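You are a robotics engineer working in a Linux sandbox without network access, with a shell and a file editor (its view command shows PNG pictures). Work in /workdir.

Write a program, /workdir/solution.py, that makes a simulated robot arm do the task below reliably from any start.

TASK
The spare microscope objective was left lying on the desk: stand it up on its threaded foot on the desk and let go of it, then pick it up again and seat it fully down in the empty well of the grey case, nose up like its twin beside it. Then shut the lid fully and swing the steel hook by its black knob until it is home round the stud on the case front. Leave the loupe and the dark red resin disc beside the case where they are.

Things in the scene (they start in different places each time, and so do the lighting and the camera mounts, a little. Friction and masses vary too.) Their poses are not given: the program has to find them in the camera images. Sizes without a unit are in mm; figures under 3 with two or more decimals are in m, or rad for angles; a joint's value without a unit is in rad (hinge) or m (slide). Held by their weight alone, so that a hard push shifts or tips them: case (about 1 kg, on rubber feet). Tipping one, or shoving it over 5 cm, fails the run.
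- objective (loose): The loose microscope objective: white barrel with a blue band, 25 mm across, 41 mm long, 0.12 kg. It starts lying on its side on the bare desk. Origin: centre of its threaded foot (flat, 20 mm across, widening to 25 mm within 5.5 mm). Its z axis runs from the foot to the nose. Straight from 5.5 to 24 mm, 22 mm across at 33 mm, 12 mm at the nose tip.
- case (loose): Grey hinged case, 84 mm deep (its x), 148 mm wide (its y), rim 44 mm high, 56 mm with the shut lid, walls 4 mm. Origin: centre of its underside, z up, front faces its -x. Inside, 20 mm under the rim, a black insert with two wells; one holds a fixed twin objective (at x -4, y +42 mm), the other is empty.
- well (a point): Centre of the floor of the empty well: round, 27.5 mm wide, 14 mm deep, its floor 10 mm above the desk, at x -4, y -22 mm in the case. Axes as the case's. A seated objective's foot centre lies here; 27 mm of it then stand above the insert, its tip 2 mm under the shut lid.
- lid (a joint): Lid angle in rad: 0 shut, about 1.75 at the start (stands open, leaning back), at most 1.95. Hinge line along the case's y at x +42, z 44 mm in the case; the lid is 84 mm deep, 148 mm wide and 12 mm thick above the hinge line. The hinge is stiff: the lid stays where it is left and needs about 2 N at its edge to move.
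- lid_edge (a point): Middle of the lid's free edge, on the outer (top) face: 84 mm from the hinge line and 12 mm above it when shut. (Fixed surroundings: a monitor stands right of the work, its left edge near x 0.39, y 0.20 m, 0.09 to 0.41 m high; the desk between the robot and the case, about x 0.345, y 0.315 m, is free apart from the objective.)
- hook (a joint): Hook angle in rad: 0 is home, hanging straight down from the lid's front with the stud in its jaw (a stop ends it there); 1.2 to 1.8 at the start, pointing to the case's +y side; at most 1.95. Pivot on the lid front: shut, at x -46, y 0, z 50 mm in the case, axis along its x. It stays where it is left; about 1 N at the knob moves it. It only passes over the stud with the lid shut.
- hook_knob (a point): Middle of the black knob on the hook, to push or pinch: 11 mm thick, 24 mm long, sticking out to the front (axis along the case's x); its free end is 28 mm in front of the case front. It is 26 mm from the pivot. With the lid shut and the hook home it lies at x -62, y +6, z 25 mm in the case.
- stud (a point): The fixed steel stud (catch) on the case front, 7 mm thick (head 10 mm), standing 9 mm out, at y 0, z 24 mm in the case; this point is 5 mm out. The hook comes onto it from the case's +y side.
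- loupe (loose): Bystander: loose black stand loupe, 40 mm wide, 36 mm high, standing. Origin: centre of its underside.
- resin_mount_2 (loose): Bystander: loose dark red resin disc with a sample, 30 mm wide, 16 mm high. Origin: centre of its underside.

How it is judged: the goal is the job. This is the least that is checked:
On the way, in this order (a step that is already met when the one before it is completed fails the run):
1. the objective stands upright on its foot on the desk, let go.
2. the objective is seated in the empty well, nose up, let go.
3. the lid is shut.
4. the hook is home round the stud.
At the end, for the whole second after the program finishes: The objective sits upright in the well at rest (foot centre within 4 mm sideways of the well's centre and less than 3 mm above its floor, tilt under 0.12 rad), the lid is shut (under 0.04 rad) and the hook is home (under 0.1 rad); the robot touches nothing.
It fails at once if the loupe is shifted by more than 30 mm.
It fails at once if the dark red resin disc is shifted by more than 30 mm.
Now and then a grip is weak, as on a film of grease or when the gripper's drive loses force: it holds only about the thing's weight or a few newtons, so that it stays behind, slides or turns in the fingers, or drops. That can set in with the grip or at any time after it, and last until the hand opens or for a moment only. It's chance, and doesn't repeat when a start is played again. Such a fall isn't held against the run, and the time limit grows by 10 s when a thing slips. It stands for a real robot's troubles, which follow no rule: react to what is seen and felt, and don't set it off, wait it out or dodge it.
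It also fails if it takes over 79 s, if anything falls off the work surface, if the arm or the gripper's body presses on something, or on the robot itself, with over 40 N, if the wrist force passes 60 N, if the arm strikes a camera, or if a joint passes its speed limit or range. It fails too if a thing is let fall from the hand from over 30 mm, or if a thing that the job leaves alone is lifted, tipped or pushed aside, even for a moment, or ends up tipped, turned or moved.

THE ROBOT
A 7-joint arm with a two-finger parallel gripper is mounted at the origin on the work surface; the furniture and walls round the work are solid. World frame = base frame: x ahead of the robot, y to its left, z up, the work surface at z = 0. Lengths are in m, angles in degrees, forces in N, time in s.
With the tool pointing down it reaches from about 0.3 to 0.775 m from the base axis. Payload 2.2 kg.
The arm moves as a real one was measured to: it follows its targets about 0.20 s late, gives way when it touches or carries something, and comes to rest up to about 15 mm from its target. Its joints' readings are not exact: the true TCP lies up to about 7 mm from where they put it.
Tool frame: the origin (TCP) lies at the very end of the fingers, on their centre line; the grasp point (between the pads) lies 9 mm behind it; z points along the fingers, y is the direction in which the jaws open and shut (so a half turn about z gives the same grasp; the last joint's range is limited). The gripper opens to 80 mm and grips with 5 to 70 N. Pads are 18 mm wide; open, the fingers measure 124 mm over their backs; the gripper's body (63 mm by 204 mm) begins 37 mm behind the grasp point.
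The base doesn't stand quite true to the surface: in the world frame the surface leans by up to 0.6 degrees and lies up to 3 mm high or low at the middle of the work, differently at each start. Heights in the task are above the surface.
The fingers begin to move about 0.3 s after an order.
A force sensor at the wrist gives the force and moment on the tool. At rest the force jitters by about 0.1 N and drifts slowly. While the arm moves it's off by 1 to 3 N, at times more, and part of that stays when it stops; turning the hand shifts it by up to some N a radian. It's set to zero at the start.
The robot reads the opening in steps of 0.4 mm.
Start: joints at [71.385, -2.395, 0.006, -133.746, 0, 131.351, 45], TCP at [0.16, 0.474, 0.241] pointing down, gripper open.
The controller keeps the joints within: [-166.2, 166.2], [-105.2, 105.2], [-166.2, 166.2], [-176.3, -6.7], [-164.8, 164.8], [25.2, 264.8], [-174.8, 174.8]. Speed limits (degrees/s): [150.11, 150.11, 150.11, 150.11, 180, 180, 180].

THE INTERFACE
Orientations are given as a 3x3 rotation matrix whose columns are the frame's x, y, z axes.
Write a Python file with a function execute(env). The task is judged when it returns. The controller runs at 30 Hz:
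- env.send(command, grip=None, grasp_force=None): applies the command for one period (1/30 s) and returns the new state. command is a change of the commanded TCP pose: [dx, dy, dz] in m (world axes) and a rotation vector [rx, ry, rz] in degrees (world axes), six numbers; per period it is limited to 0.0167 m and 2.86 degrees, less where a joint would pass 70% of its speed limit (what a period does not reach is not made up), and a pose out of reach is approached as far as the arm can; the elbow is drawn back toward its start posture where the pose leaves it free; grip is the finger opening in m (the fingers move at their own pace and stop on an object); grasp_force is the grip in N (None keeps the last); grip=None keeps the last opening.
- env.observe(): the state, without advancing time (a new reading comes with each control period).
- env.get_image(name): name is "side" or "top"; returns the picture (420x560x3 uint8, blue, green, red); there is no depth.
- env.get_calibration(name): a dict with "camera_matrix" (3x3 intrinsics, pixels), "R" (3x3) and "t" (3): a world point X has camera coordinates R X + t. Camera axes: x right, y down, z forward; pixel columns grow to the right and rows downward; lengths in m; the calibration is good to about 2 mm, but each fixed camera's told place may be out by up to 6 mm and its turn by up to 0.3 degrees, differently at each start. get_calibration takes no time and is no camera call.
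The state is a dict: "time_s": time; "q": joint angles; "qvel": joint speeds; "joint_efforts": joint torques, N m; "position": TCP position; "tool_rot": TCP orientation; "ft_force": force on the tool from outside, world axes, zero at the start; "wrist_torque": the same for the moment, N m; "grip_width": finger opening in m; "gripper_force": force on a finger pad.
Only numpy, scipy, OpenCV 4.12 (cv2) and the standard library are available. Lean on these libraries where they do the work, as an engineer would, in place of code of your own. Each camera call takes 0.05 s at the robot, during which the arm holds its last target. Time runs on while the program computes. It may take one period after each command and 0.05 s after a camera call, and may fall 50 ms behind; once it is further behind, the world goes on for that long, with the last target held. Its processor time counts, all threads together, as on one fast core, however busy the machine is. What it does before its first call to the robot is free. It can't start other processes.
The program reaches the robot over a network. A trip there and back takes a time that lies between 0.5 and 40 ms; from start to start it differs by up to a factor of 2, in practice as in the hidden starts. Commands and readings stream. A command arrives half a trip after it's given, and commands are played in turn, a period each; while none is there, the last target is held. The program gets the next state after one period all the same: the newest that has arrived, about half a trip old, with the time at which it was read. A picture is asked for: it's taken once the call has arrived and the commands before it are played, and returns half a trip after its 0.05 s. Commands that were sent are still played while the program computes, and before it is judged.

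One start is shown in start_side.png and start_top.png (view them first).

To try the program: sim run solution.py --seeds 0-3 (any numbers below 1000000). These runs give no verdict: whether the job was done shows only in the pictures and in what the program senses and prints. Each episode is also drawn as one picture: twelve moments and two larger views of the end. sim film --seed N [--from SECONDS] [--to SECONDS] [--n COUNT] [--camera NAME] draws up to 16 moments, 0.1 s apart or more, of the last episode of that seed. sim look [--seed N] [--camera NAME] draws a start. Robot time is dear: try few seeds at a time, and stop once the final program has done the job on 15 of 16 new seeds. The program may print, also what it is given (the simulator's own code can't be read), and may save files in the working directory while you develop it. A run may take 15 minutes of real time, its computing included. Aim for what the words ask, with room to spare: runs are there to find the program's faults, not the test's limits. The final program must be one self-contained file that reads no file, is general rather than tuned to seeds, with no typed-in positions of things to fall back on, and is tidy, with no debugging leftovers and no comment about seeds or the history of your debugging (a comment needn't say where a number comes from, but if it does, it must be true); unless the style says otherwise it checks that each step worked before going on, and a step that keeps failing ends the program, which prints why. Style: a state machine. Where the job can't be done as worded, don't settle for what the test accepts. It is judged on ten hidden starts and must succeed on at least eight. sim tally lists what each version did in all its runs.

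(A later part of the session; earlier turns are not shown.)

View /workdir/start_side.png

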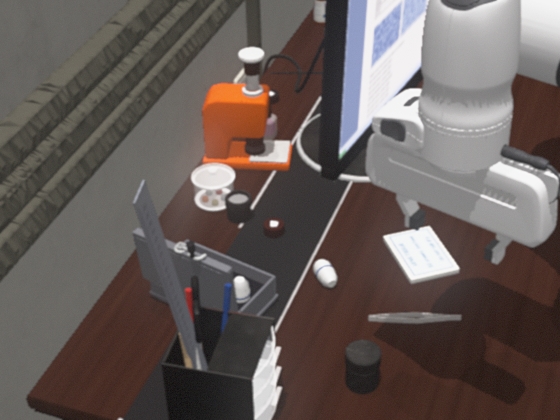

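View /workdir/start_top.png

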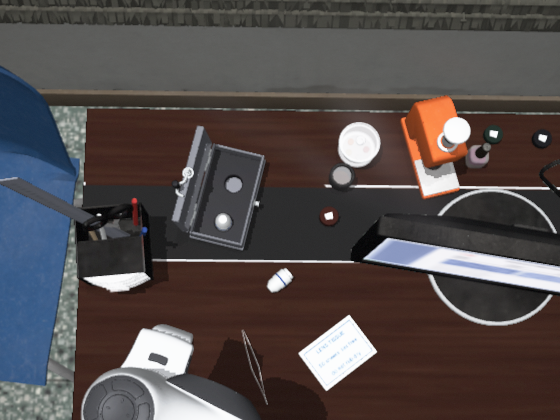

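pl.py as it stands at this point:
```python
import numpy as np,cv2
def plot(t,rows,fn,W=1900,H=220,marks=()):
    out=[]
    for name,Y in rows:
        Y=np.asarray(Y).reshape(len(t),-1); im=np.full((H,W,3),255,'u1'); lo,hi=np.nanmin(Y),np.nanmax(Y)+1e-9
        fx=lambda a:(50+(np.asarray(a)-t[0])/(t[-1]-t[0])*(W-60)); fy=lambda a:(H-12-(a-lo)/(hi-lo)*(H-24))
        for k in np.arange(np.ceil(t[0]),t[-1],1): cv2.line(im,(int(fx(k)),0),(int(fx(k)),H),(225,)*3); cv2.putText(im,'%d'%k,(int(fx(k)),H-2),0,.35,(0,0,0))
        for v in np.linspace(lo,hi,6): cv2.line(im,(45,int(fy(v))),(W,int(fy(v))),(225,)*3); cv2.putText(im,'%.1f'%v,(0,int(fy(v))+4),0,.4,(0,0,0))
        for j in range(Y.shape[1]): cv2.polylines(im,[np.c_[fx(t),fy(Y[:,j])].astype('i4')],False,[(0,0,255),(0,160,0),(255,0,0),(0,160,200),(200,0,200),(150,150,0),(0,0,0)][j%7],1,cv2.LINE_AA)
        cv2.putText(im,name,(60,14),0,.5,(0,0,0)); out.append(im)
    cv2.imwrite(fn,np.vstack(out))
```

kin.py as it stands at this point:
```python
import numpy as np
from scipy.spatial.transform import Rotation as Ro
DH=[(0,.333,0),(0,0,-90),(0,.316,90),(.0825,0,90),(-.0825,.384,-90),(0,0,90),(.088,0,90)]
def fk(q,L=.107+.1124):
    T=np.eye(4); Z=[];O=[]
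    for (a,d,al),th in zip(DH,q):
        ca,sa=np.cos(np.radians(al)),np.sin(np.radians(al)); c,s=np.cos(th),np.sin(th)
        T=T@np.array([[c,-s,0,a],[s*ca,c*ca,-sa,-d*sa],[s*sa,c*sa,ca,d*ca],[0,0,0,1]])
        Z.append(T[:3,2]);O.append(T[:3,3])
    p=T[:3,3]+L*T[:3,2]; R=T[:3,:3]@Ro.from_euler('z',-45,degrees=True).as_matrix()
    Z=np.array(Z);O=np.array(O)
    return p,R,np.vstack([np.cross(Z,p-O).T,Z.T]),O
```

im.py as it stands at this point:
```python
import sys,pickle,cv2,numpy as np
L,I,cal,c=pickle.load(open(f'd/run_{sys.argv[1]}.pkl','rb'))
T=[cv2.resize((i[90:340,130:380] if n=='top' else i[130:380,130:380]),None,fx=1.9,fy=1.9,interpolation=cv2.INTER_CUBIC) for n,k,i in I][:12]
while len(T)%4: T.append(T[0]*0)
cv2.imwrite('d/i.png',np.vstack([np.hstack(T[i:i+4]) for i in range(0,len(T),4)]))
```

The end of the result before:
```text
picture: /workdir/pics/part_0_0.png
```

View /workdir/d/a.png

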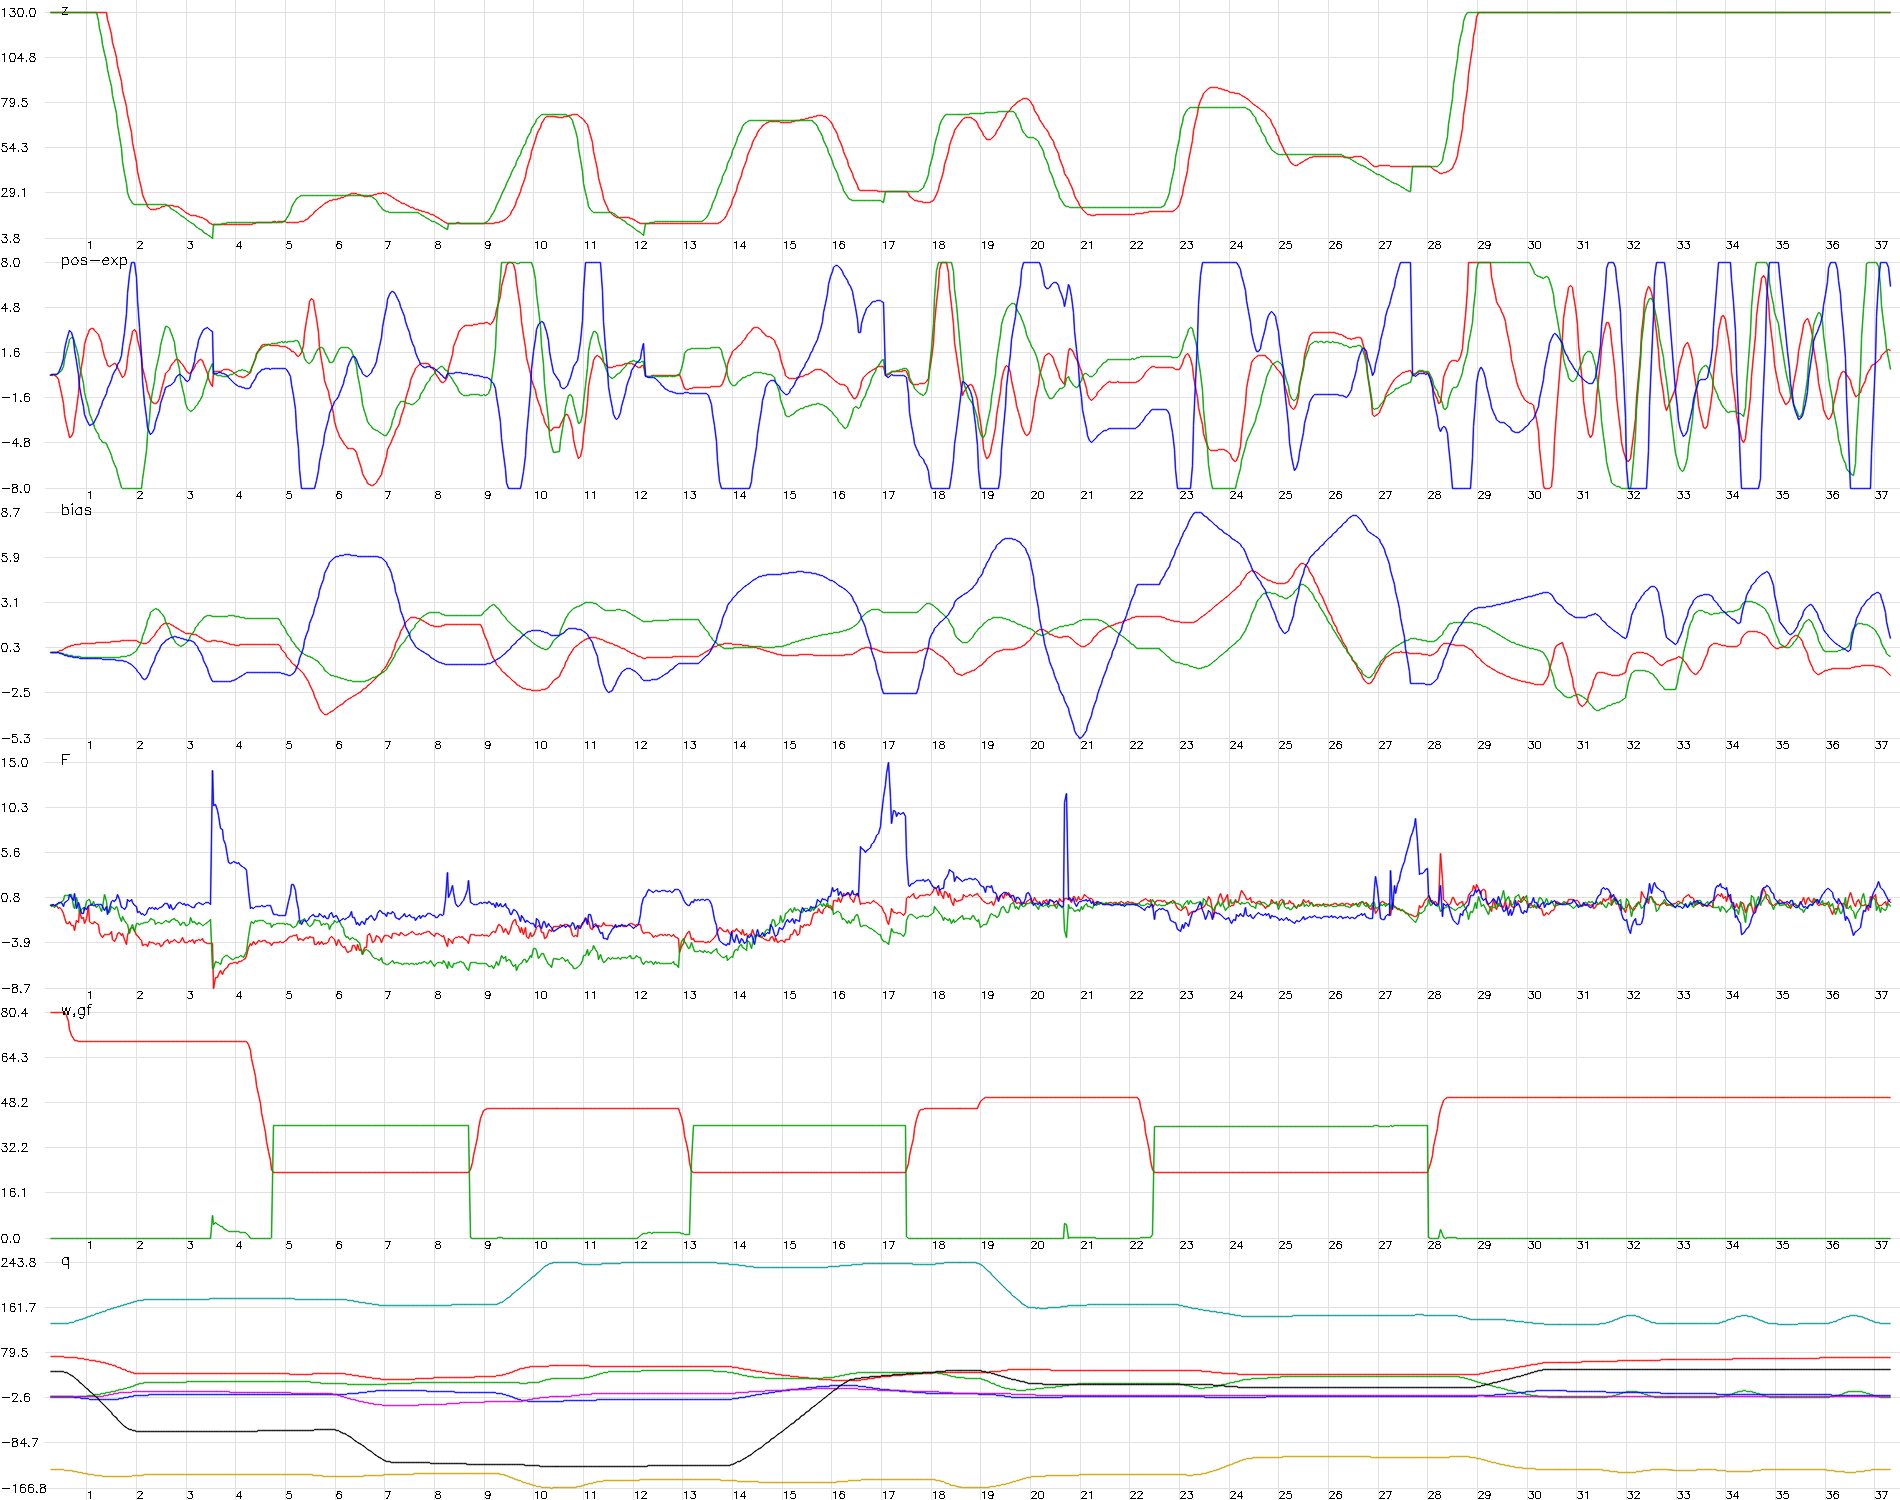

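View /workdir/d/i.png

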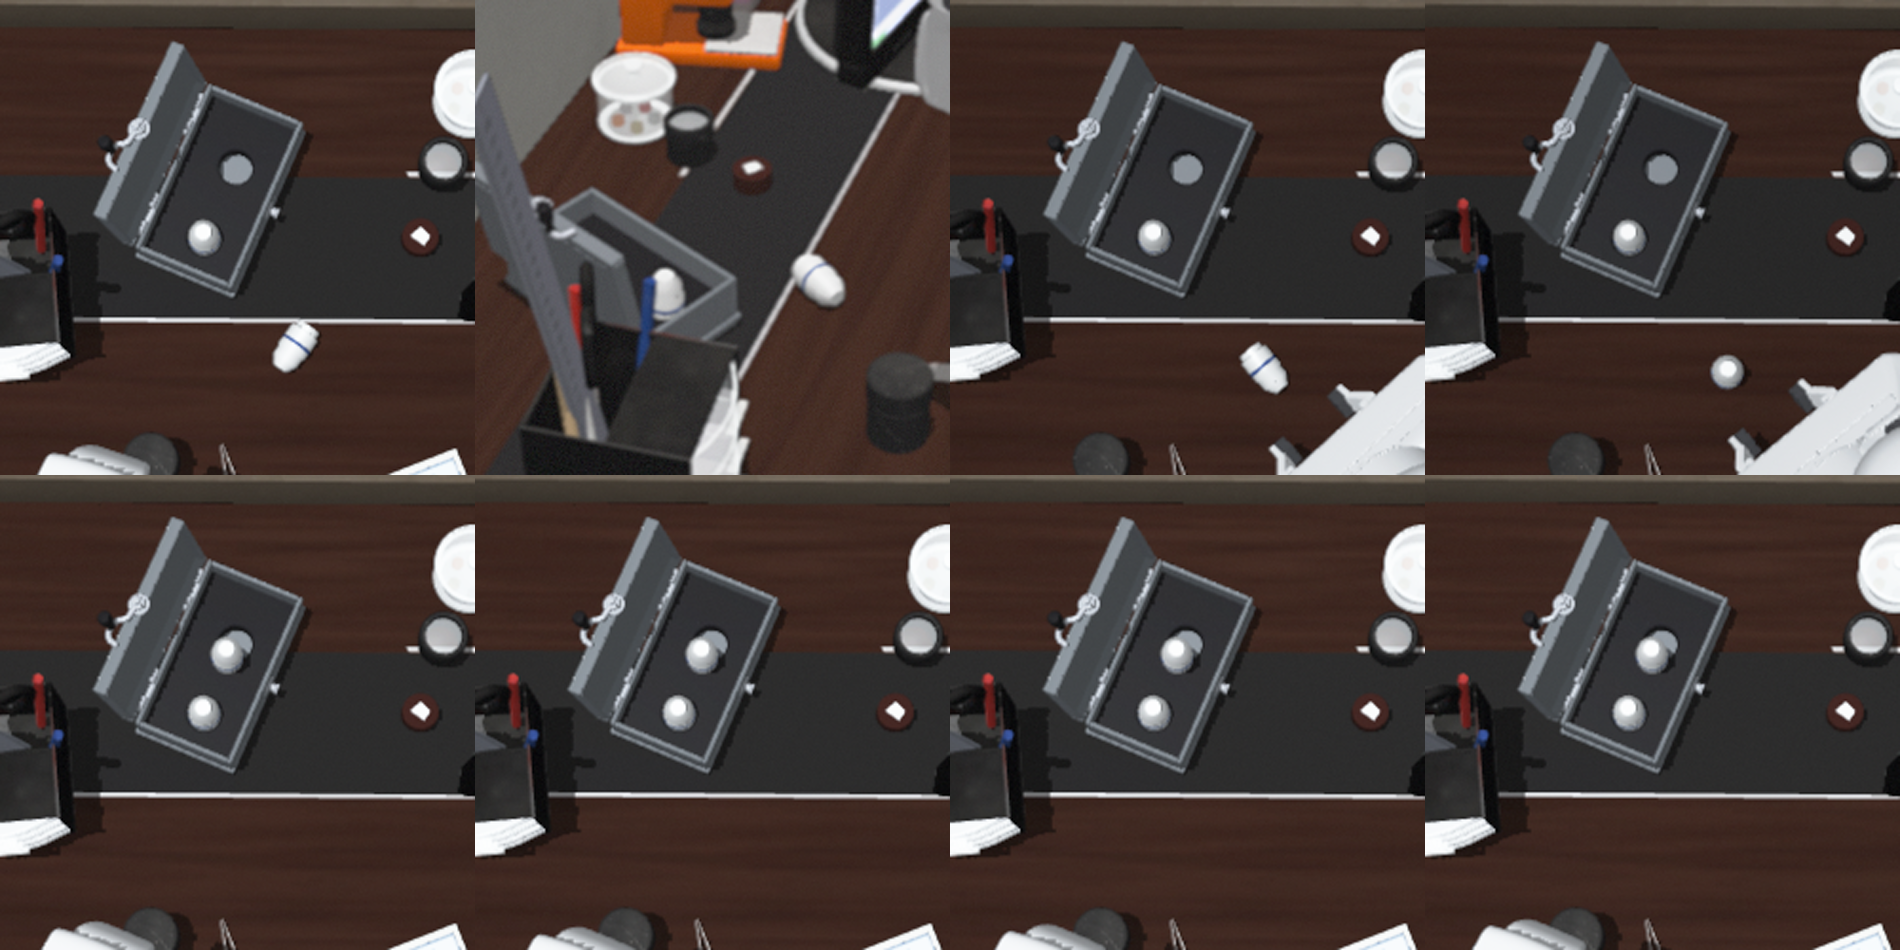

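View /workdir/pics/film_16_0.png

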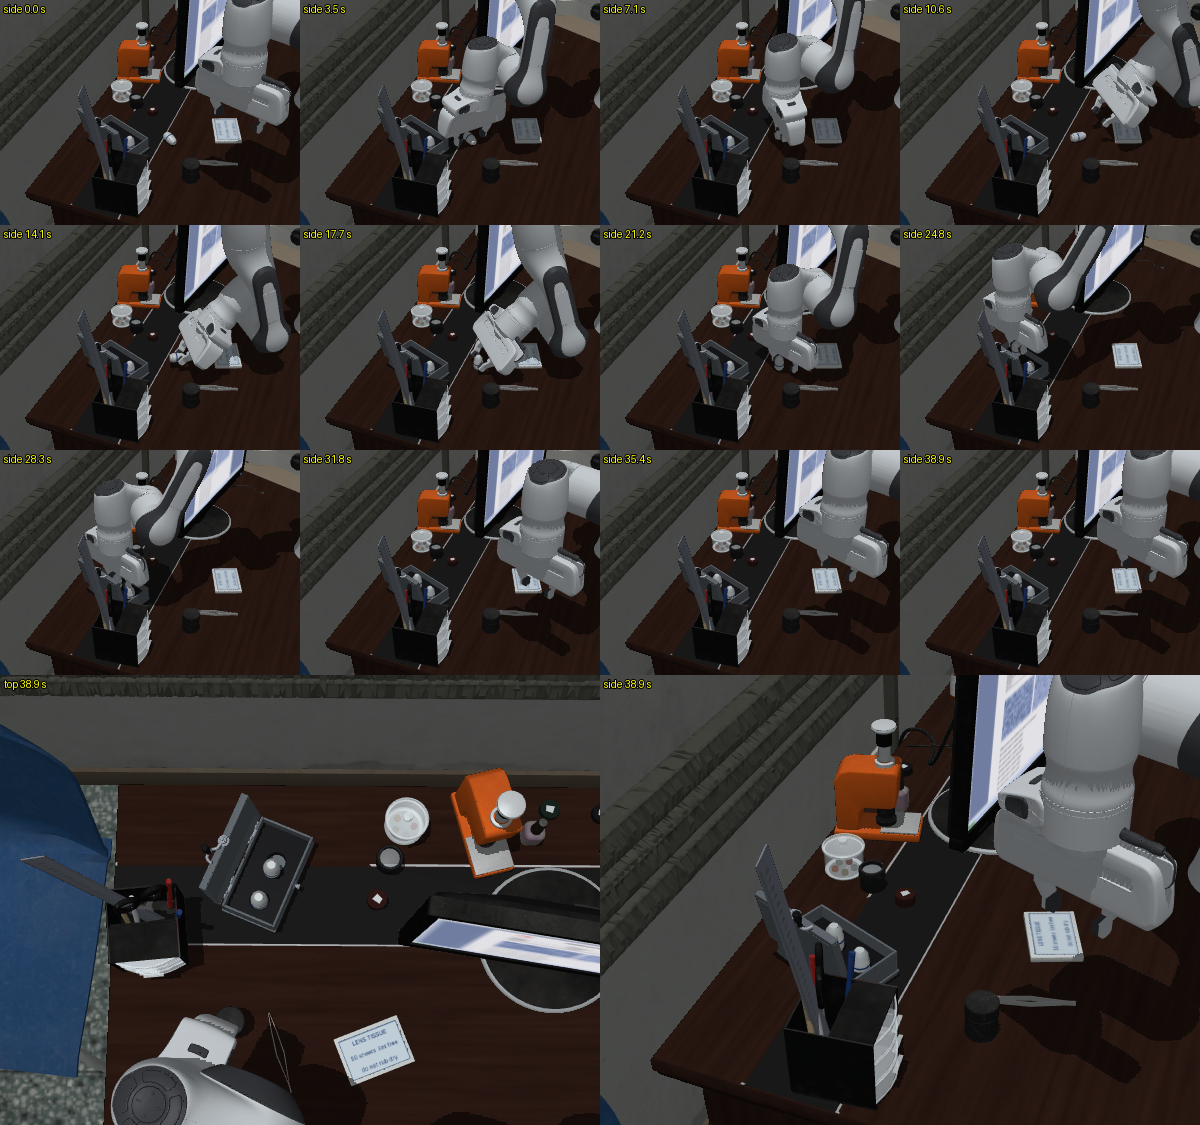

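```bash
cd /workdir; sim film --seed 0 --from 8.2 --to 10.6 --n 12 --camera side; cat > a3.py <<'E'
exec(open('p_head.py').read()+open('p_arm.py').read())
import pickle,sys
from pl import *
L=pickle.load(open(f'd/run_{sys.argv[1]}.pkl','rb'))[0]
L=[l for l in L if float(sys.argv[2])<l['time_s']<float(sys.argv[3])]
Dd=[]
for l in L:
    J=jacobian(l); off=l['bias']+J@(l['lead']*FRICTION)
    Dd.append(np.linalg.pinv(J)@twist(l['cmd'],Rotation.from_rotvec(off[3:])*orientation(l['ref']),l['position'],Rotation.from_matrix(l['tool_rot']))/DEG)
Dd=np.array(Dd); g=lambda k:np.array([l[k] for l in L]); t=g('time_s'); v=g('qvel')
plot(t,[('q%d D, v/4'%(j+1),np.clip(np.c_[Dd[:,j],v[:,j]/4,0*t],-2.5,2.5)) for j in (1,3,5,0,4)],'d/a.png',H=300)
E
python3 a3.py 65124f 2 28
```

View /workdir/d/a.png

```bash
cd /workdir; ls -t pics | head -3; cp pics/$(ls -t pics | head -1) d/f.png
```

View /workdir/d/f.png

```text
picture: /workdir/pics/part_1_0.png
```

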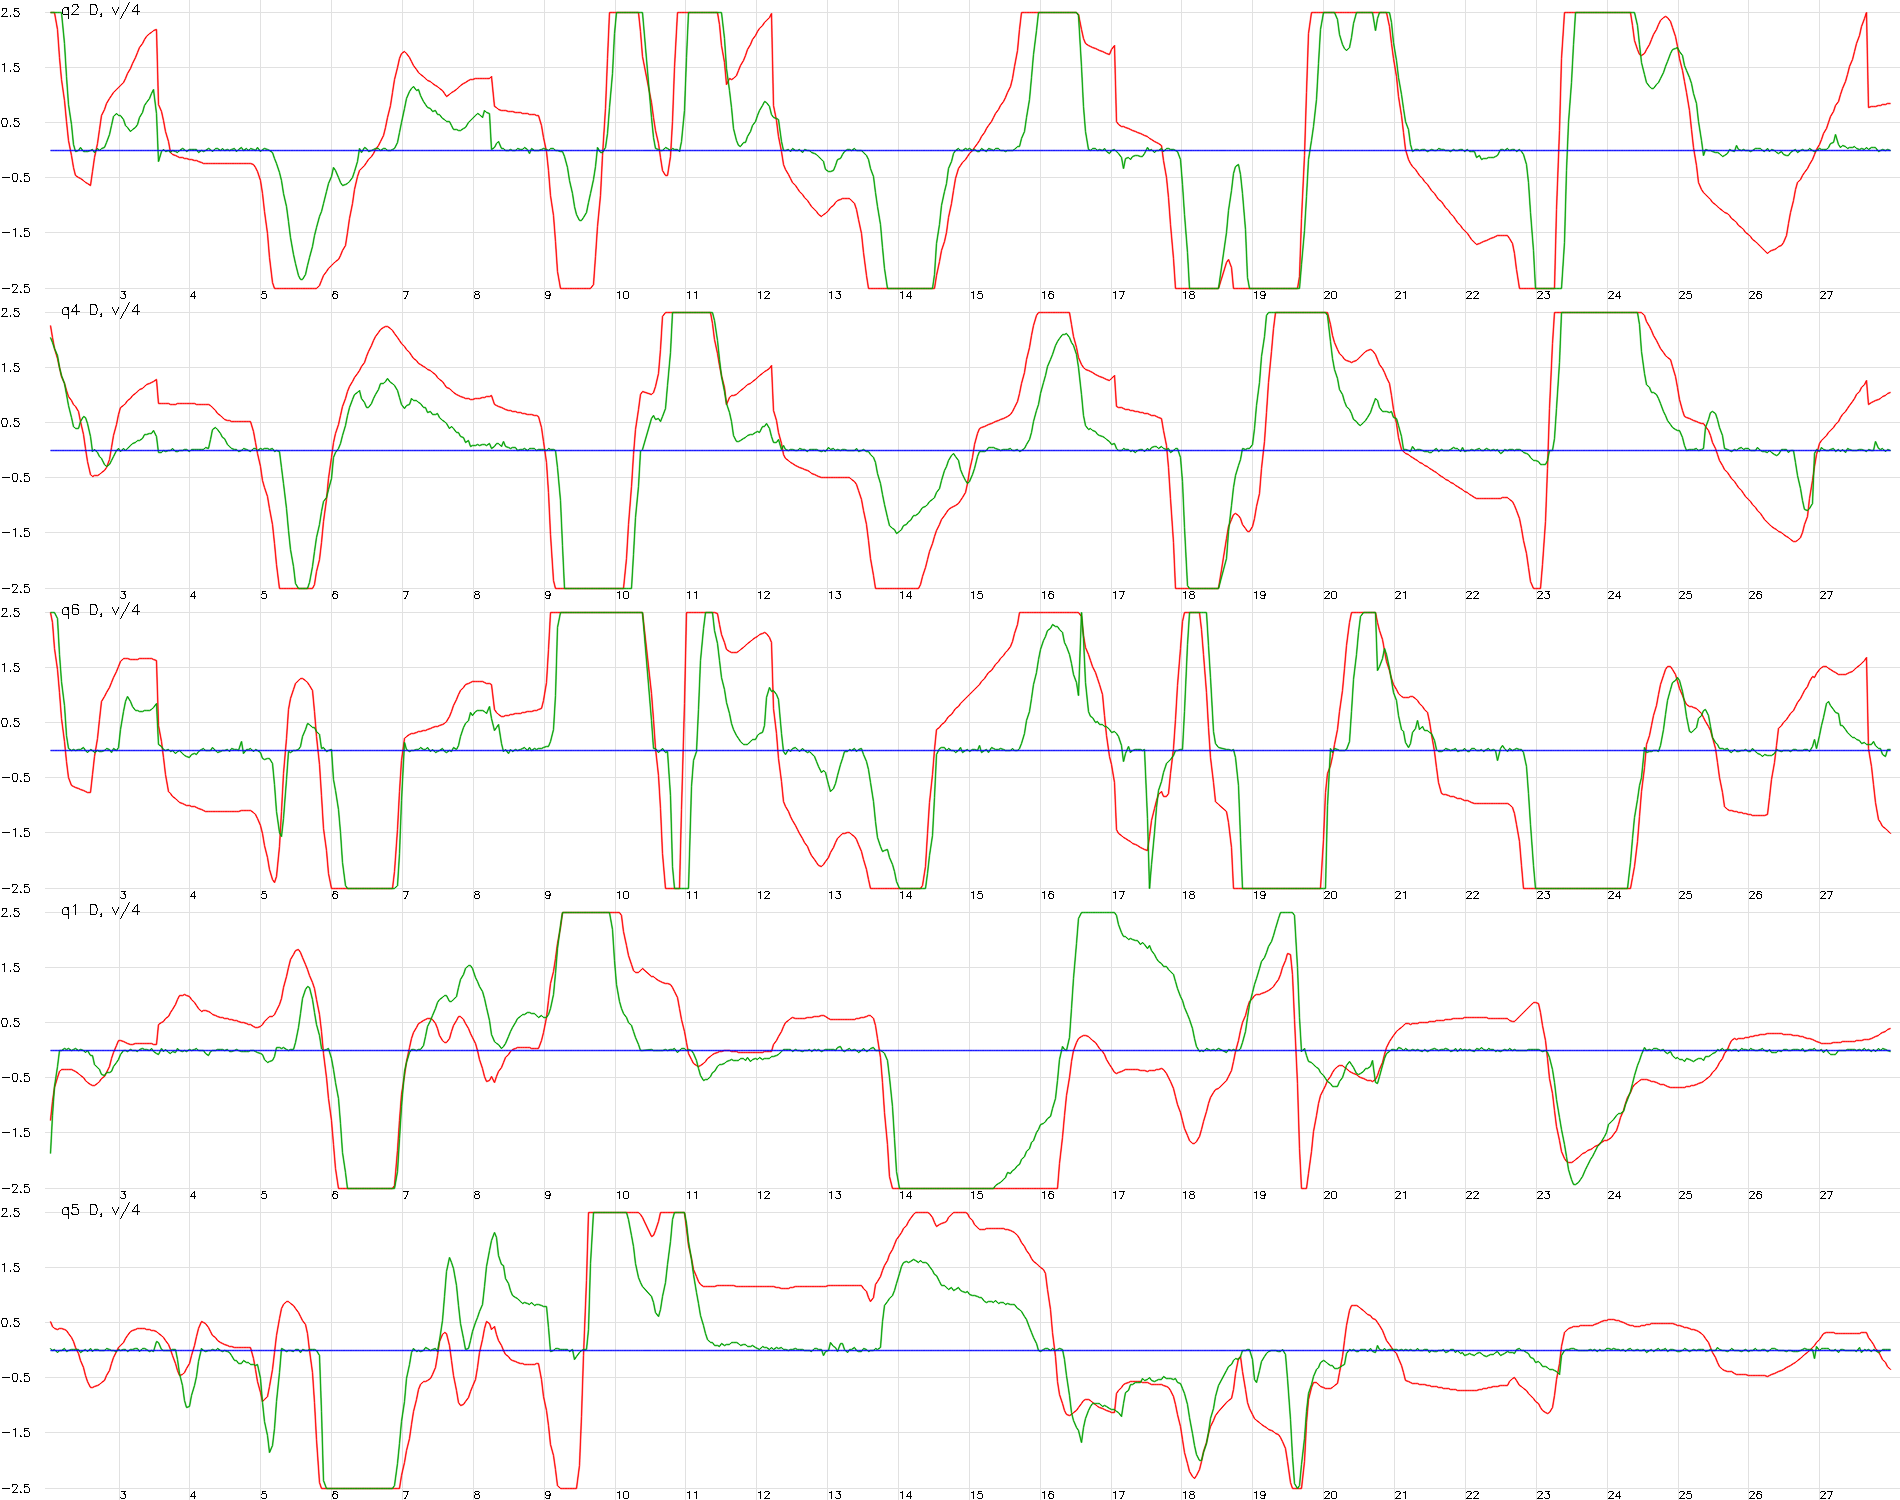

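```text
part_1_0.png
part_0_0.png
film_16_0.png
```

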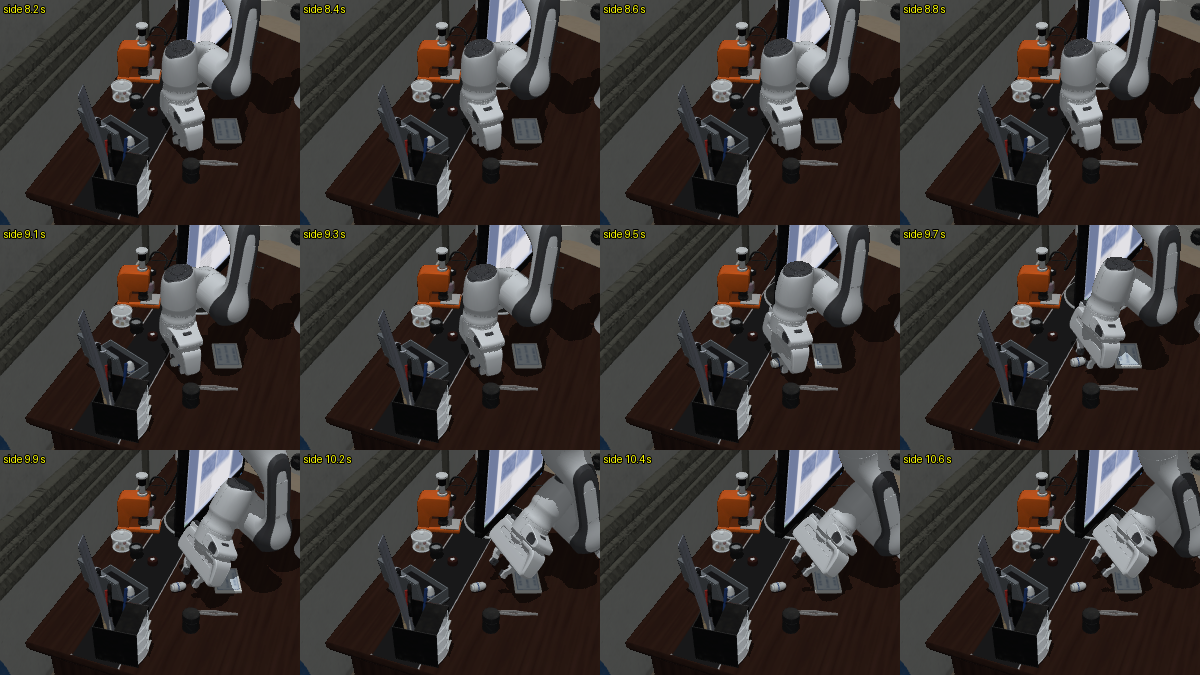

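```bash
cd /workdir; cat > a4.py <<'E'
exec(open('p_head.py').read()+open('p_arm.py').read())
import pickle,sys
from pl import *
from scipy.signal import savgol_filter as sg
np.set_printoptions(suppress=True,linewidth=200,precision=3)
S=[]
for L in (pickle.load(open('d/run_65124f.pkl','rb'))[0],pickle.load(open('d/id0.pkl','rb')),pickle.load(open('d/dyn.pkl','rb'))[0][:395]):
    Dd=[]
    for l in L:
        J=jacobian(l)
        if 'cr' in l: c,R=l['c'],Rotation.from_matrix(l['cr'])
        else: off=l['bias']+J@(l['lead']*FRICTION); c,R=l['cmd'],Rotation.from_rotvec(off[3:])*orientation(l['ref'])
        Dd.append(np.linalg.pinv(J)@twist(c,R,l['position'],Rotation.from_matrix(l['tool_rot']))/DEG)
    g=lambda k:np.array([l[k] for l in L])
    S.append(dict(t=g('time_s'),q=g('q'),qc=g('q')+np.array(Dd),v=g('qvel'),a=sg(g('qvel'),5,2,deriv=1,delta=1/30,axis=0),tau=ndimage.uniform_filter1d(g('joint_efforts'),9,axis=0),ok=(ndimage.maximum_filter1d(g('ft_force')[:,2],7)<2.5)&(np.abs(g('qvel')).max(1)<25)))
pickle.dump(S,open('d/S.pkl','wb'))
for j in (1,3,5,6):
  for dl in (1,2,3,4):
    X=[];Y=[]
    for s in S:
        D=np.roll(s['qc'][:,j],dl)-s['q'][:,j]; v=s['v'][:,j]; m=(abs(v)>.6)&s['ok']&(np.arange(len(v))>5); sg_=np.sign(v)
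        X.append(np.c_[v*0+1,sg_,sg_*(abs(s['tau'][:,j])-np.median(abs(S[0]['tau'][:,j]))),sg_*np.exp(-abs(v)/3),v,s['a'][:,1],s['a'][:,3]][m]);Y.append(D[m])
    X=np.vstack(X);Y=np.concatenate(Y); r=least_squares(lambda c:X@c-Y,np.zeros(X.shape[1]),loss='soft_l1',f_scale=.1)
    print(j+1,dl,r.x,np.std(r.fun).round(3),len(Y),np.percentile(S[0]['tau'][:,j],[5,50,95]))
s=S[0]; m=(s['t']>20)&(s['t']<28)
plot(s['t'][m],[('q%d: D(delay2), v/4, tau'%(j+1),np.clip(np.c_[(np.roll(s['qc'][:,j],2)-s['q'][:,j])[m],s['v'][m,j]/4,(s['tau'][m,j]-s['tau'][m,j][-40])/3],-3,3)) for j in (1,3,5)],'d/a.png',H=350)
E
python3 a4.py
```

```text
2 1 [-0.469  0.956  0.033 -0.407  0.216  0.025 -0.003] 0.789 571 [-45.028 -31.56  -25.351]
2 2 [-0.47   0.771  0.029 -0.163  0.205  0.02  -0.002] 0.676 571 [-45.028 -31.56  -25.351]
2 3 [-0.456  0.651  0.026 -0.039  0.187  0.015 -0.002] 0.608 571 [-45.028 -31.56  -25.351]
2 4 [-0.413  0.502  0.024  0.065  0.164  0.009 -0.003] 0.574 571 [-45.028 -31.56  -25.351]
4 1 [ 0.014 -0.143 -0.006  1.222  0.285  0.005  0.014] 0.755 580 [ 2.008 13.579 21.08 ]
4 2 [ 0.037 -0.036 -0.003  1.022  0.245  0.004  0.009] 0.692 580 [ 2.008 13.579 21.08 ]
4 3 [ 0.053  0.016 -0.     0.921  0.208  0.002  0.004] 0.657 580 [ 2.008 13.579 21.08 ]
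4 4 [ 0.053  0.044  0.001  0.855  0.173  0.001 -0.001] 0.64 580 [ 2.008 13.579 21.08 ]
6 1 [ 0.062  1.034 -0.188 -0.117  0.191  0.016 -0.013] 0.819 557 [1.678 2.635 3.766]
6 2 [-0.008  1.011 -0.064 -0.036  0.163  0.012 -0.01 ] 0.644 557 [1.678 2.635 3.766]
6 3 [-0.067  0.87   0.073  0.141  0.139  0.009 -0.005] 0.543 557 [1.678 2.635 3.766]
6 4 [-0.089  0.777  0.078  0.298  0.111  0.005  0.   ] 0.519 557 [1.678 2.635 3.766]
7 1 [ 0.015 -0.157  7.263  0.593  0.228 -0.     0.002] 0.887 403 [-0.474 -0.02   0.444]
7 2 [-0.004  0.147  5.663  0.372  0.184 -0.001  0.003] 0.671 403 [-0.474 -0.02   0.444]
7 3 [-0.016  0.409  3.978  0.204  0.141 -0.001  0.004] 0.54 403 [-0.474 -0.02   0.444]
7 4 [-0.018  0.503  2.693  0.196  0.105 -0.     0.004] 0.494 403 [-0.474 -0.02   0.444]
```

```bash
cd /workdir; cat > a5.py <<'E'
import pickle
from pl import *
S=pickle.load(open('d/S.pkl','rb'))
rows=[]
s=S[0]; m=(s['t']>22.3)&(s['t']<27.5)
for i in np.where(m)[0][::3]: print('%.2f'%s['t'][i],' | '.join('%7.2f %7.2f v%6.1f T%6.1f'%(s['qc'][i,j],s['q'][i,j],s['v'][i,j],s['tau'][i,j]) for j in (1,3,5)))
print(np.unique(np.diff(s['t']).round(3),return_counts=True))
ims=[]
for j in (1,3,5):
    im=np.full((600,600,3),255,'u1'); cv2.line(im,(300,0),(300,600),(0,0,0));
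    for k in range(-5,6): cv2.line(im,(0,300-k*60),(600,300-k*60),(200,)*3 if k else (0,0,0))
    for s,c in zip(S,[(0,0,255),(0,150,0),(255,0,0)]):
        D=np.roll(s['qc'][:,j],3)-s['q'][:,j]
        cv2.polylines(im,[np.c_[300+s['v'][5:,j]*15,300-D[5:]*60].astype('i4')],False,c,1,cv2.LINE_AA)
    ims.append(im)
cv2.imwrite('d/a.png',np.hstack(ims))
E
python3 a5.py
```

View /workdir/d/a.png

```text
22.32   21.64   23.26 v  -0.5 T -33.8 | -143.87 -142.99 v   0.1 T  12.0 |  165.20  166.18 v   0.1 T   1.9
22.43   21.65   23.21 v  -0.5 T -33.7 | -143.87 -142.99 v  -0.1 T  12.0 |  165.20  166.18 v  -0.0 T   1.9
22.52   21.65   23.20 v   0.1 T -33.8 | -143.87 -143.00 v  -0.2 T  12.0 |  165.20  166.18 v   0.3 T   1.9
22.62   21.59   23.20 v  -0.1 T -33.8 | -143.90 -143.00 v   0.1 T  12.0 |  165.18  166.18 v   0.1 T   1.9
22.73   21.04   23.20 v  -0.1 T -34.1 | -144.09 -143.00 v   0.0 T  12.1 |  164.82  166.18 v   0.1 T   1.9
22.82   19.21   23.19 v  -0.4 T -35.0 | -144.63 -143.00 v  -0.2 T  12.4 |  163.54  166.18 v  -0.2 T   1.9
22.93   16.32   23.00 v  -4.5 T -36.1 | -145.42 -143.03 v  -0.6 T  12.9 |  161.45  165.94 v  -5.4 T   1.9
23.02   13.60   22.11 v -13.9 T -36.4 | -145.88 -143.10 v  -0.8 T  13.4 |  159.19  164.95 v -14.4 T   1.9
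23.12   12.54   20.25 v -22.8 T -35.4 | -144.51 -143.21 v  -1.1 T  14.2 |  157.08  163.10 v -21.8 T   1.9
23.23   13.67   17.81 v -24.9 T -33.2 | -141.33 -143.26 v  -0.1 T  15.2 |  155.38  160.84 v -21.1 T   1.9
23.32   15.96   15.61 v -17.0 T -31.0 | -138.16 -143.04 v   6.4 T  16.1 |  154.02  158.98 v -17.1 T   1.9
23.43   18.12   14.67 v  -1.5 T -30.0 | -134.95 -141.88 v  16.3 T  16.9 |  152.79  157.29 v -15.9 T   1.9
23.52   20.14   15.01 v   7.6 T -30.4 | -131.67 -140.00 v  21.2 T  17.3 |  151.51  155.74 v -14.2 T   1.9
23.62   22.17   16.13 v  14.5 T -31.7 | -128.28 -137.58 v  26.8 T  17.8 |  150.14  154.40 v -12.7 T   1.9
23.73   24.21   17.82 v  18.9 T -33.3 | -124.79 -134.67 v  31.0 T  18.2 |  148.68  153.12 v -12.9 T   1.9
23.82   26.28   19.80 v  20.7 T -35.0 | -121.19 -131.43 v  33.5 T  18.6 |  147.13  151.81 v -13.4 T   1.9
23.93   28.39   21.90 v  21.3 T -36.6 | -117.46 -128.01 v  34.8 T  18.9 |  145.51  150.42 v -14.2 T   1.9
24.02   30.43   24.03 v  21.4 T -38.1 | -113.85 -124.46 v  35.9 T  19.2 |  143.92  148.95 v -15.1 T   1.9
24.12   31.80   26.16 v  21.1 T -39.4 | -111.39 -120.83 v  36.3 T  19.3 |  142.82  147.40 v -15.6 T   1.9
24.23   32.30   28.21 v  19.3 T -40.7 | -110.49 -117.33 v  32.6 T  19.2 |  142.41  145.92 v -13.3 T   1.8
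24.32   32.53   29.93 v  14.8 T -41.8 | -110.16 -114.56 v  22.3 T  19.2 |  142.29  144.83 v  -8.2 T   1.8
24.43   32.92   31.09 v   9.0 T -42.5 | -109.87 -112.89 v  11.8 T  19.5 |  142.60  144.26 v  -3.6 T   1.8
24.52   33.54   31.80 v   5.5 T -42.8 | -109.63 -112.07 v   5.6 T  19.9 |  143.72  144.04 v   0.1 T   2.1
24.62   34.28   32.28 v   4.5 T -42.6 | -109.44 -111.60 v   4.2 T  20.0 |  144.48  144.04 v  -0.1 T   2.5
24.73   35.01   32.73 v   4.9 T -42.4 | -109.29 -111.20 v   3.7 T  19.8 |  145.04  144.04 v  -0.1 T   2.8
24.82   35.70   33.28 v   6.0 T -42.5 | -109.18 -110.89 v   2.5 T  19.7 |  145.60  144.15 v   2.5 T   2.9
24.93   36.16   33.95 v   7.3 T -42.9 | -109.18 -110.70 v   1.7 T  19.7 |  146.00  144.54 v   4.9 T   3.0
25.02   36.34   34.68 v   7.2 T -43.4 | -109.64 -110.56 v   1.4 T  19.6 |  146.17  145.06 v   5.0 T   2.9
25.12   36.37   35.32 v   5.8 T -44.0 | -109.91 -110.50 v  -0.0 T  19.6 |  146.27  145.44 v   2.4 T   3.0
25.23   35.86   35.82 v   4.1 T -44.8 | -109.97 -110.50 v   0.0 T  19.7 |  146.37  145.59 v   1.4 T   3.1
25.32   35.38   36.09 v   0.7 T -45.5 | -110.02 -110.50 v   0.0 T  19.8 |  146.46  145.79 v   2.5 T   3.1
25.43   35.24   36.09 v  -0.0 T -45.9 | -110.05 -110.40 v   2.2 T  19.8 |  146.50  146.07 v   2.5 T   3.1
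25.52   35.11   36.09 v  -0.2 T -46.0 | -110.12 -110.14 v   2.7 T  19.5 |  146.24  146.21 v   0.6 T   2.9
25.62   34.97   36.07 v  -0.5 T -45.9 | -110.24 -109.96 v   1.0 T  19.2 |  145.47  146.23 v   0.1 T   2.6
25.73   34.84   36.04 v   0.1 T -45.8 | -110.40 -109.94 v  -0.1 T  19.0 |  145.14  146.23 v  -0.1 T   2.3
25.82   34.72   36.04 v   0.3 T -45.7 | -110.56 -109.94 v  -0.0 T  18.7 |  145.11  146.23 v  -0.1 T   2.0
25.93   34.59   36.04 v   0.0 T -45.7 | -110.72 -109.94 v   0.0 T  18.5 |  145.09  146.23 v  -0.0 T   1.9
26.02   34.46   36.04 v  -0.1 T -45.8 | -110.88 -109.94 v  -0.1 T  18.3 |  145.06  146.23 v  -0.1 T   1.8
26.12   34.34   36.04 v   0.1 T -45.9 | -111.04 -109.94 v   0.2 T  18.2 |  145.04  146.22 v  -0.3 T   1.8
26.23   34.21   36.04 v  -0.1 T -46.1 | -111.20 -109.94 v  -0.1 T  18.1 |  145.01  146.19 v  -0.3 T   1.8
26.32   34.21   36.04 v   0.0 T -46.2 | -111.33 -109.94 v  -0.2 T  18.1 |  145.61  146.15 v  -0.4 T   1.9
26.43   34.27   36.03 v  -0.3 T -46.3 | -111.44 -109.97 v  -0.3 T  18.1 |  146.53  146.14 v  -0.1 T   2.2
26.52   34.46   36.01 v  -0.4 T -46.1 | -111.54 -109.97 v   0.0 T  18.0 |  146.68  146.14 v  -0.0 T   2.5
26.62   35.06   35.98 v  -0.0 T -45.3 | -111.62 -109.97 v  -0.1 T  17.8 |  146.86  146.14 v   0.0 T   2.7
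26.73   35.45   35.98 v  -0.0 T -44.5 | -111.70 -110.11 v  -2.8 T  17.7 |  147.06  146.14 v  -0.0 T   2.7
26.82   35.65   35.98 v  -0.0 T -43.8 | -111.71 -110.51 v  -4.4 T  17.6 |  147.29  146.14 v   0.0 T   2.7
26.93   35.89   35.97 v  -0.1 T -43.5 | -111.15 -110.86 v  -0.2 T  17.8 |  147.55  146.23 v   0.7 T   2.9
27.02   36.17   35.97 v   0.0 T -43.4 | -110.69 -110.86 v   0.2 T  17.9 |  147.81  146.32 v   1.8 T   2.9
27.12   36.49   35.99 v   0.2 T -43.3 | -110.55 -110.86 v  -0.0 T  18.2 |  148.08  146.60 v   3.5 T   3.0
27.23   36.84   36.04 v   1.1 T -42.9 | -110.39 -110.86 v  -0.1 T  18.2 |  148.30  146.90 v   2.8 T   3.0
27.32   37.22   36.10 v   0.3 T -42.2 | -110.22 -110.86 v   0.0 T  18.0 |  148.50  147.14 v   1.8 T   2.9
27.43   37.63   36.12 v   0.2 T -41.3 | -110.04 -110.86 v   0.0 T  17.7 |  148.68  147.28 v   1.2 T   2.8
(array([0.033, 0.117, 0.183]), array([1092,    4,    1]))
```

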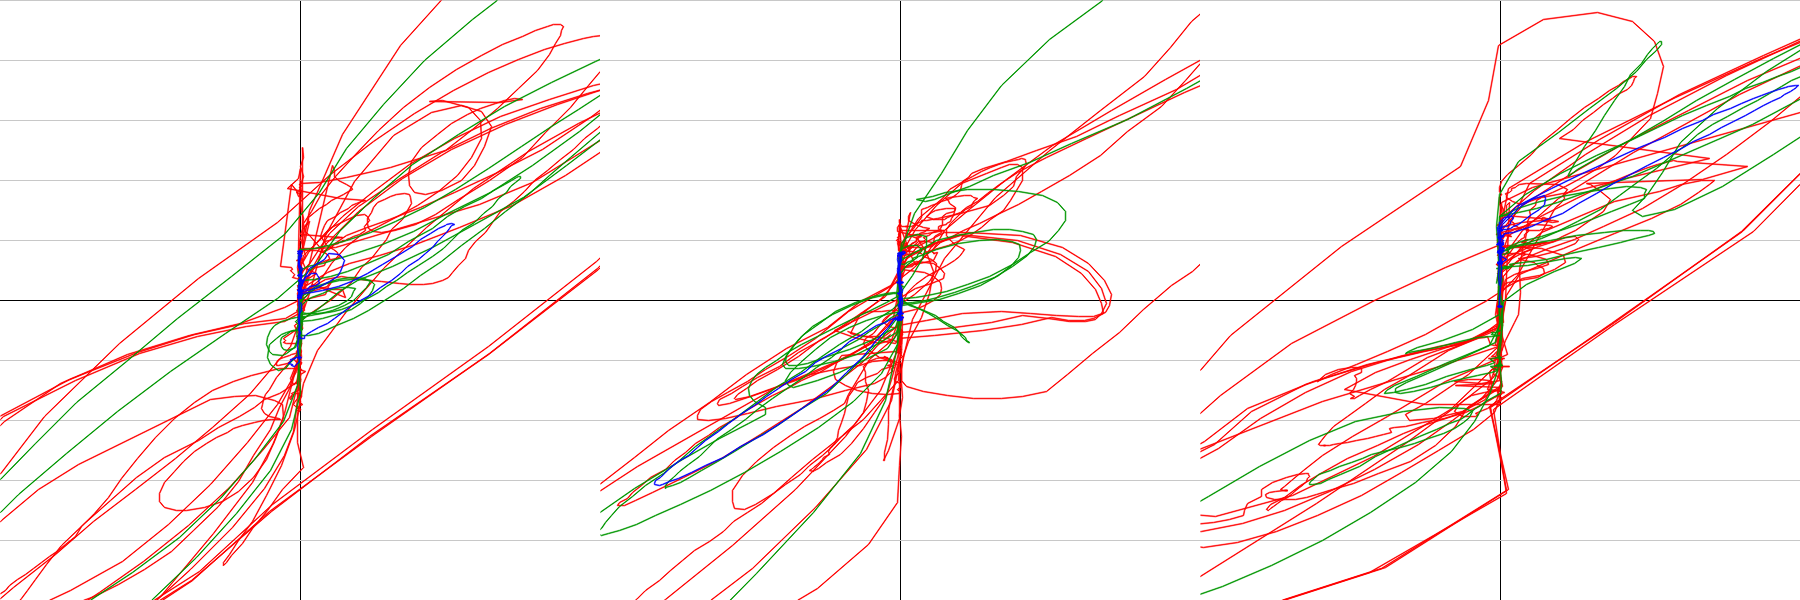

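```bash
cd /workdir; cat > a6.py <<'E'
from kin import *
import pickle
from pl import *
from scipy.optimize import least_squares
from scipy.signal import lfilter
np.set_printoptions(suppress=True,linewidth=200,precision=3)
S=pickle.load(open('d/S.pkl','rb'))
def frames(q):
    T=np.eye(4); F=[]
    for (a,d,al),th in zip(DH,q):
        ca,sa=np.cos(np.radians(al)),np.sin(np.radians(al)); c,s=np.cos(th),np.sin(th)
        T=T@np.array([[c,-s,0,a],[s*ca,c*ca,-sa,-d*sa],[s*sa,c*sa,ca,d*ca],[0,0,0,1]]); F.append(T)
    return F
def greg(q):
    F=frames(q); Y=np.zeros((7,28))
    for j in range(7):
        z=F[j][:3,2]; w=np.cross([0,0,9.81],z)
        for i in range(j,7): Y[j,4*i]=w@(F[i][:3,3]-F[j][:3,3]); Y[j,4*i+1:4*i+4]=w@F[i][:3,:3]
    return Y
import scipy.ndimage as nd
for s in S:
    s['J']=np.array([fk(np.radians(x),.107)[2] for x in s['q']]); s['JT']=np.array([fk(np.radians(x),.2192)[2] for x in s['q']]); s['G']=np.array([greg(np.radians(x)) for x in s['q']])
Ls=[pickle.load(open('d/run_65124f.pkl','rb'))[0],pickle.load(open('d/id0.pkl','rb')),pickle.load(open('d/dyn.pkl','rb'))[0][:395]]
for s,L in zip(S,Ls): s['tau']=np.array([l['joint_efforts'] for l in L])
def build(key,dl,al):
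    X=[];Y=[]
    for s in S:
        n=len(s['t']); qc=np.array([np.interp(np.arange(n)-dl,np.arange(n),s['qc'][:,j]) for j in range(7)]).T
        qc=lfilter([al],[1,al-1],qc-qc[0],axis=0)+qc[0]
        D=np.radians(qc-s['q']); v=np.radians(s['v']); J=s[key]; c=[]
        for w in (D,-v):
            c+= [np.einsum('nki,nkj,nj->ni',J[:,a],J[:,a],w)[...,None] for a in (slice(0,3),slice(3,6))]+[w[:,:,None]*np.eye(7)[:,[1,3,5]]]
        A=np.concatenate(c+[s['G'],np.tile(np.eye(7),(n,1,1))],2); s['A']=A
        m=np.abs(s['v']).max(1)<40
        X.append(A[m][:,[1,3,5]].reshape(-1,A.shape[2])); Y.append(s['tau'][m][:,[1,3,5]].ravel())
    X=np.vstack(X);Y=np.concatenate(Y); c=np.linalg.lstsq(X,Y,rcond=1e-6)[0]; return c,np.std(X@c-Y)
best=(9,)
for key in ('J','JT'):
  for dl in (0,.5,1,1.5,2,3):
    for al in (1,.6,.4):
        c,e=build(key,dl,al)
        if e<best[0]: best=(e,key,dl,al); print(best,c[:10])
c,e=build(*best[1:])
ims=[]
for j in (1,3,5):
    im=np.full((600,600,3),255,'u1'); cv2.line(im,(300,0),(300,600),(0,0,0));
    for k in range(-5,6): cv2.line(im,(0,300-k*60),(600,300-k*60),(200,)*3 if k else (0,0,0))
    for s,cc in zip(S,[(0,0,255),(0,150,0),(255,0,0)]):
        T=s['A'][:,j,:10]@c[:10]
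        for i in np.where(s['ok'])[0]: cv2.circle(im,(int(300+s['v'][i,j]*15),int(300-T[i]*120)),1,cc,-1)
    ims.append(im)
cv2.imwrite('d/a.png',np.hstack(ims))
E
python3 a6.py
```

View /workdir/d/a.png

```text
(np.float64(0.4679211665164049), 'J', 0, 1) [168.559   9.564  19.099   8.996  10.498  19.803   1.078   4.52    2.207   0.916]
(np.float64(0.4127285220451583), 'J', 0, 0.6) [198.269  11.623  21.321  10.882  12.816  21.847   1.526   5.12    2.797   1.29 ]
(np.float64(0.3512741763471288), 'J', 0, 0.4) [238.906  13.717  24.091  13.183  15.715  23.307   1.837   5.704   3.395   1.6  ]
(np.float64(0.3000848238079978), 'J', 0.5, 0.4) [273.988  14.751  25.931  14.695  18.071  25.219   1.989   6.128   3.781   1.847]
(np.float64(0.24819678574503581), 'J', 1, 0.4) [316.564  15.301  27.74   15.994  20.645  27.535   2.051   6.533   4.084   2.065]
(np.float64(0.21842944909703935), 'J', 1.5, 0.4) [362.356  15.582  29.305  16.71   22.831  29.03    2.019   6.797   4.198   2.123]
(np.float64(0.2111537357150195), 'J', 2, 0.6) [350.49   15.215  28.571  16.371  22.512  31.553   2.161   6.925   4.268   2.34 ]
(np.float64(0.20753367990040714), 'J', 3, 1) [389.765  15.081  29.742  16.409  24.09   34.089   2.182   7.226   4.262   2.404]
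```

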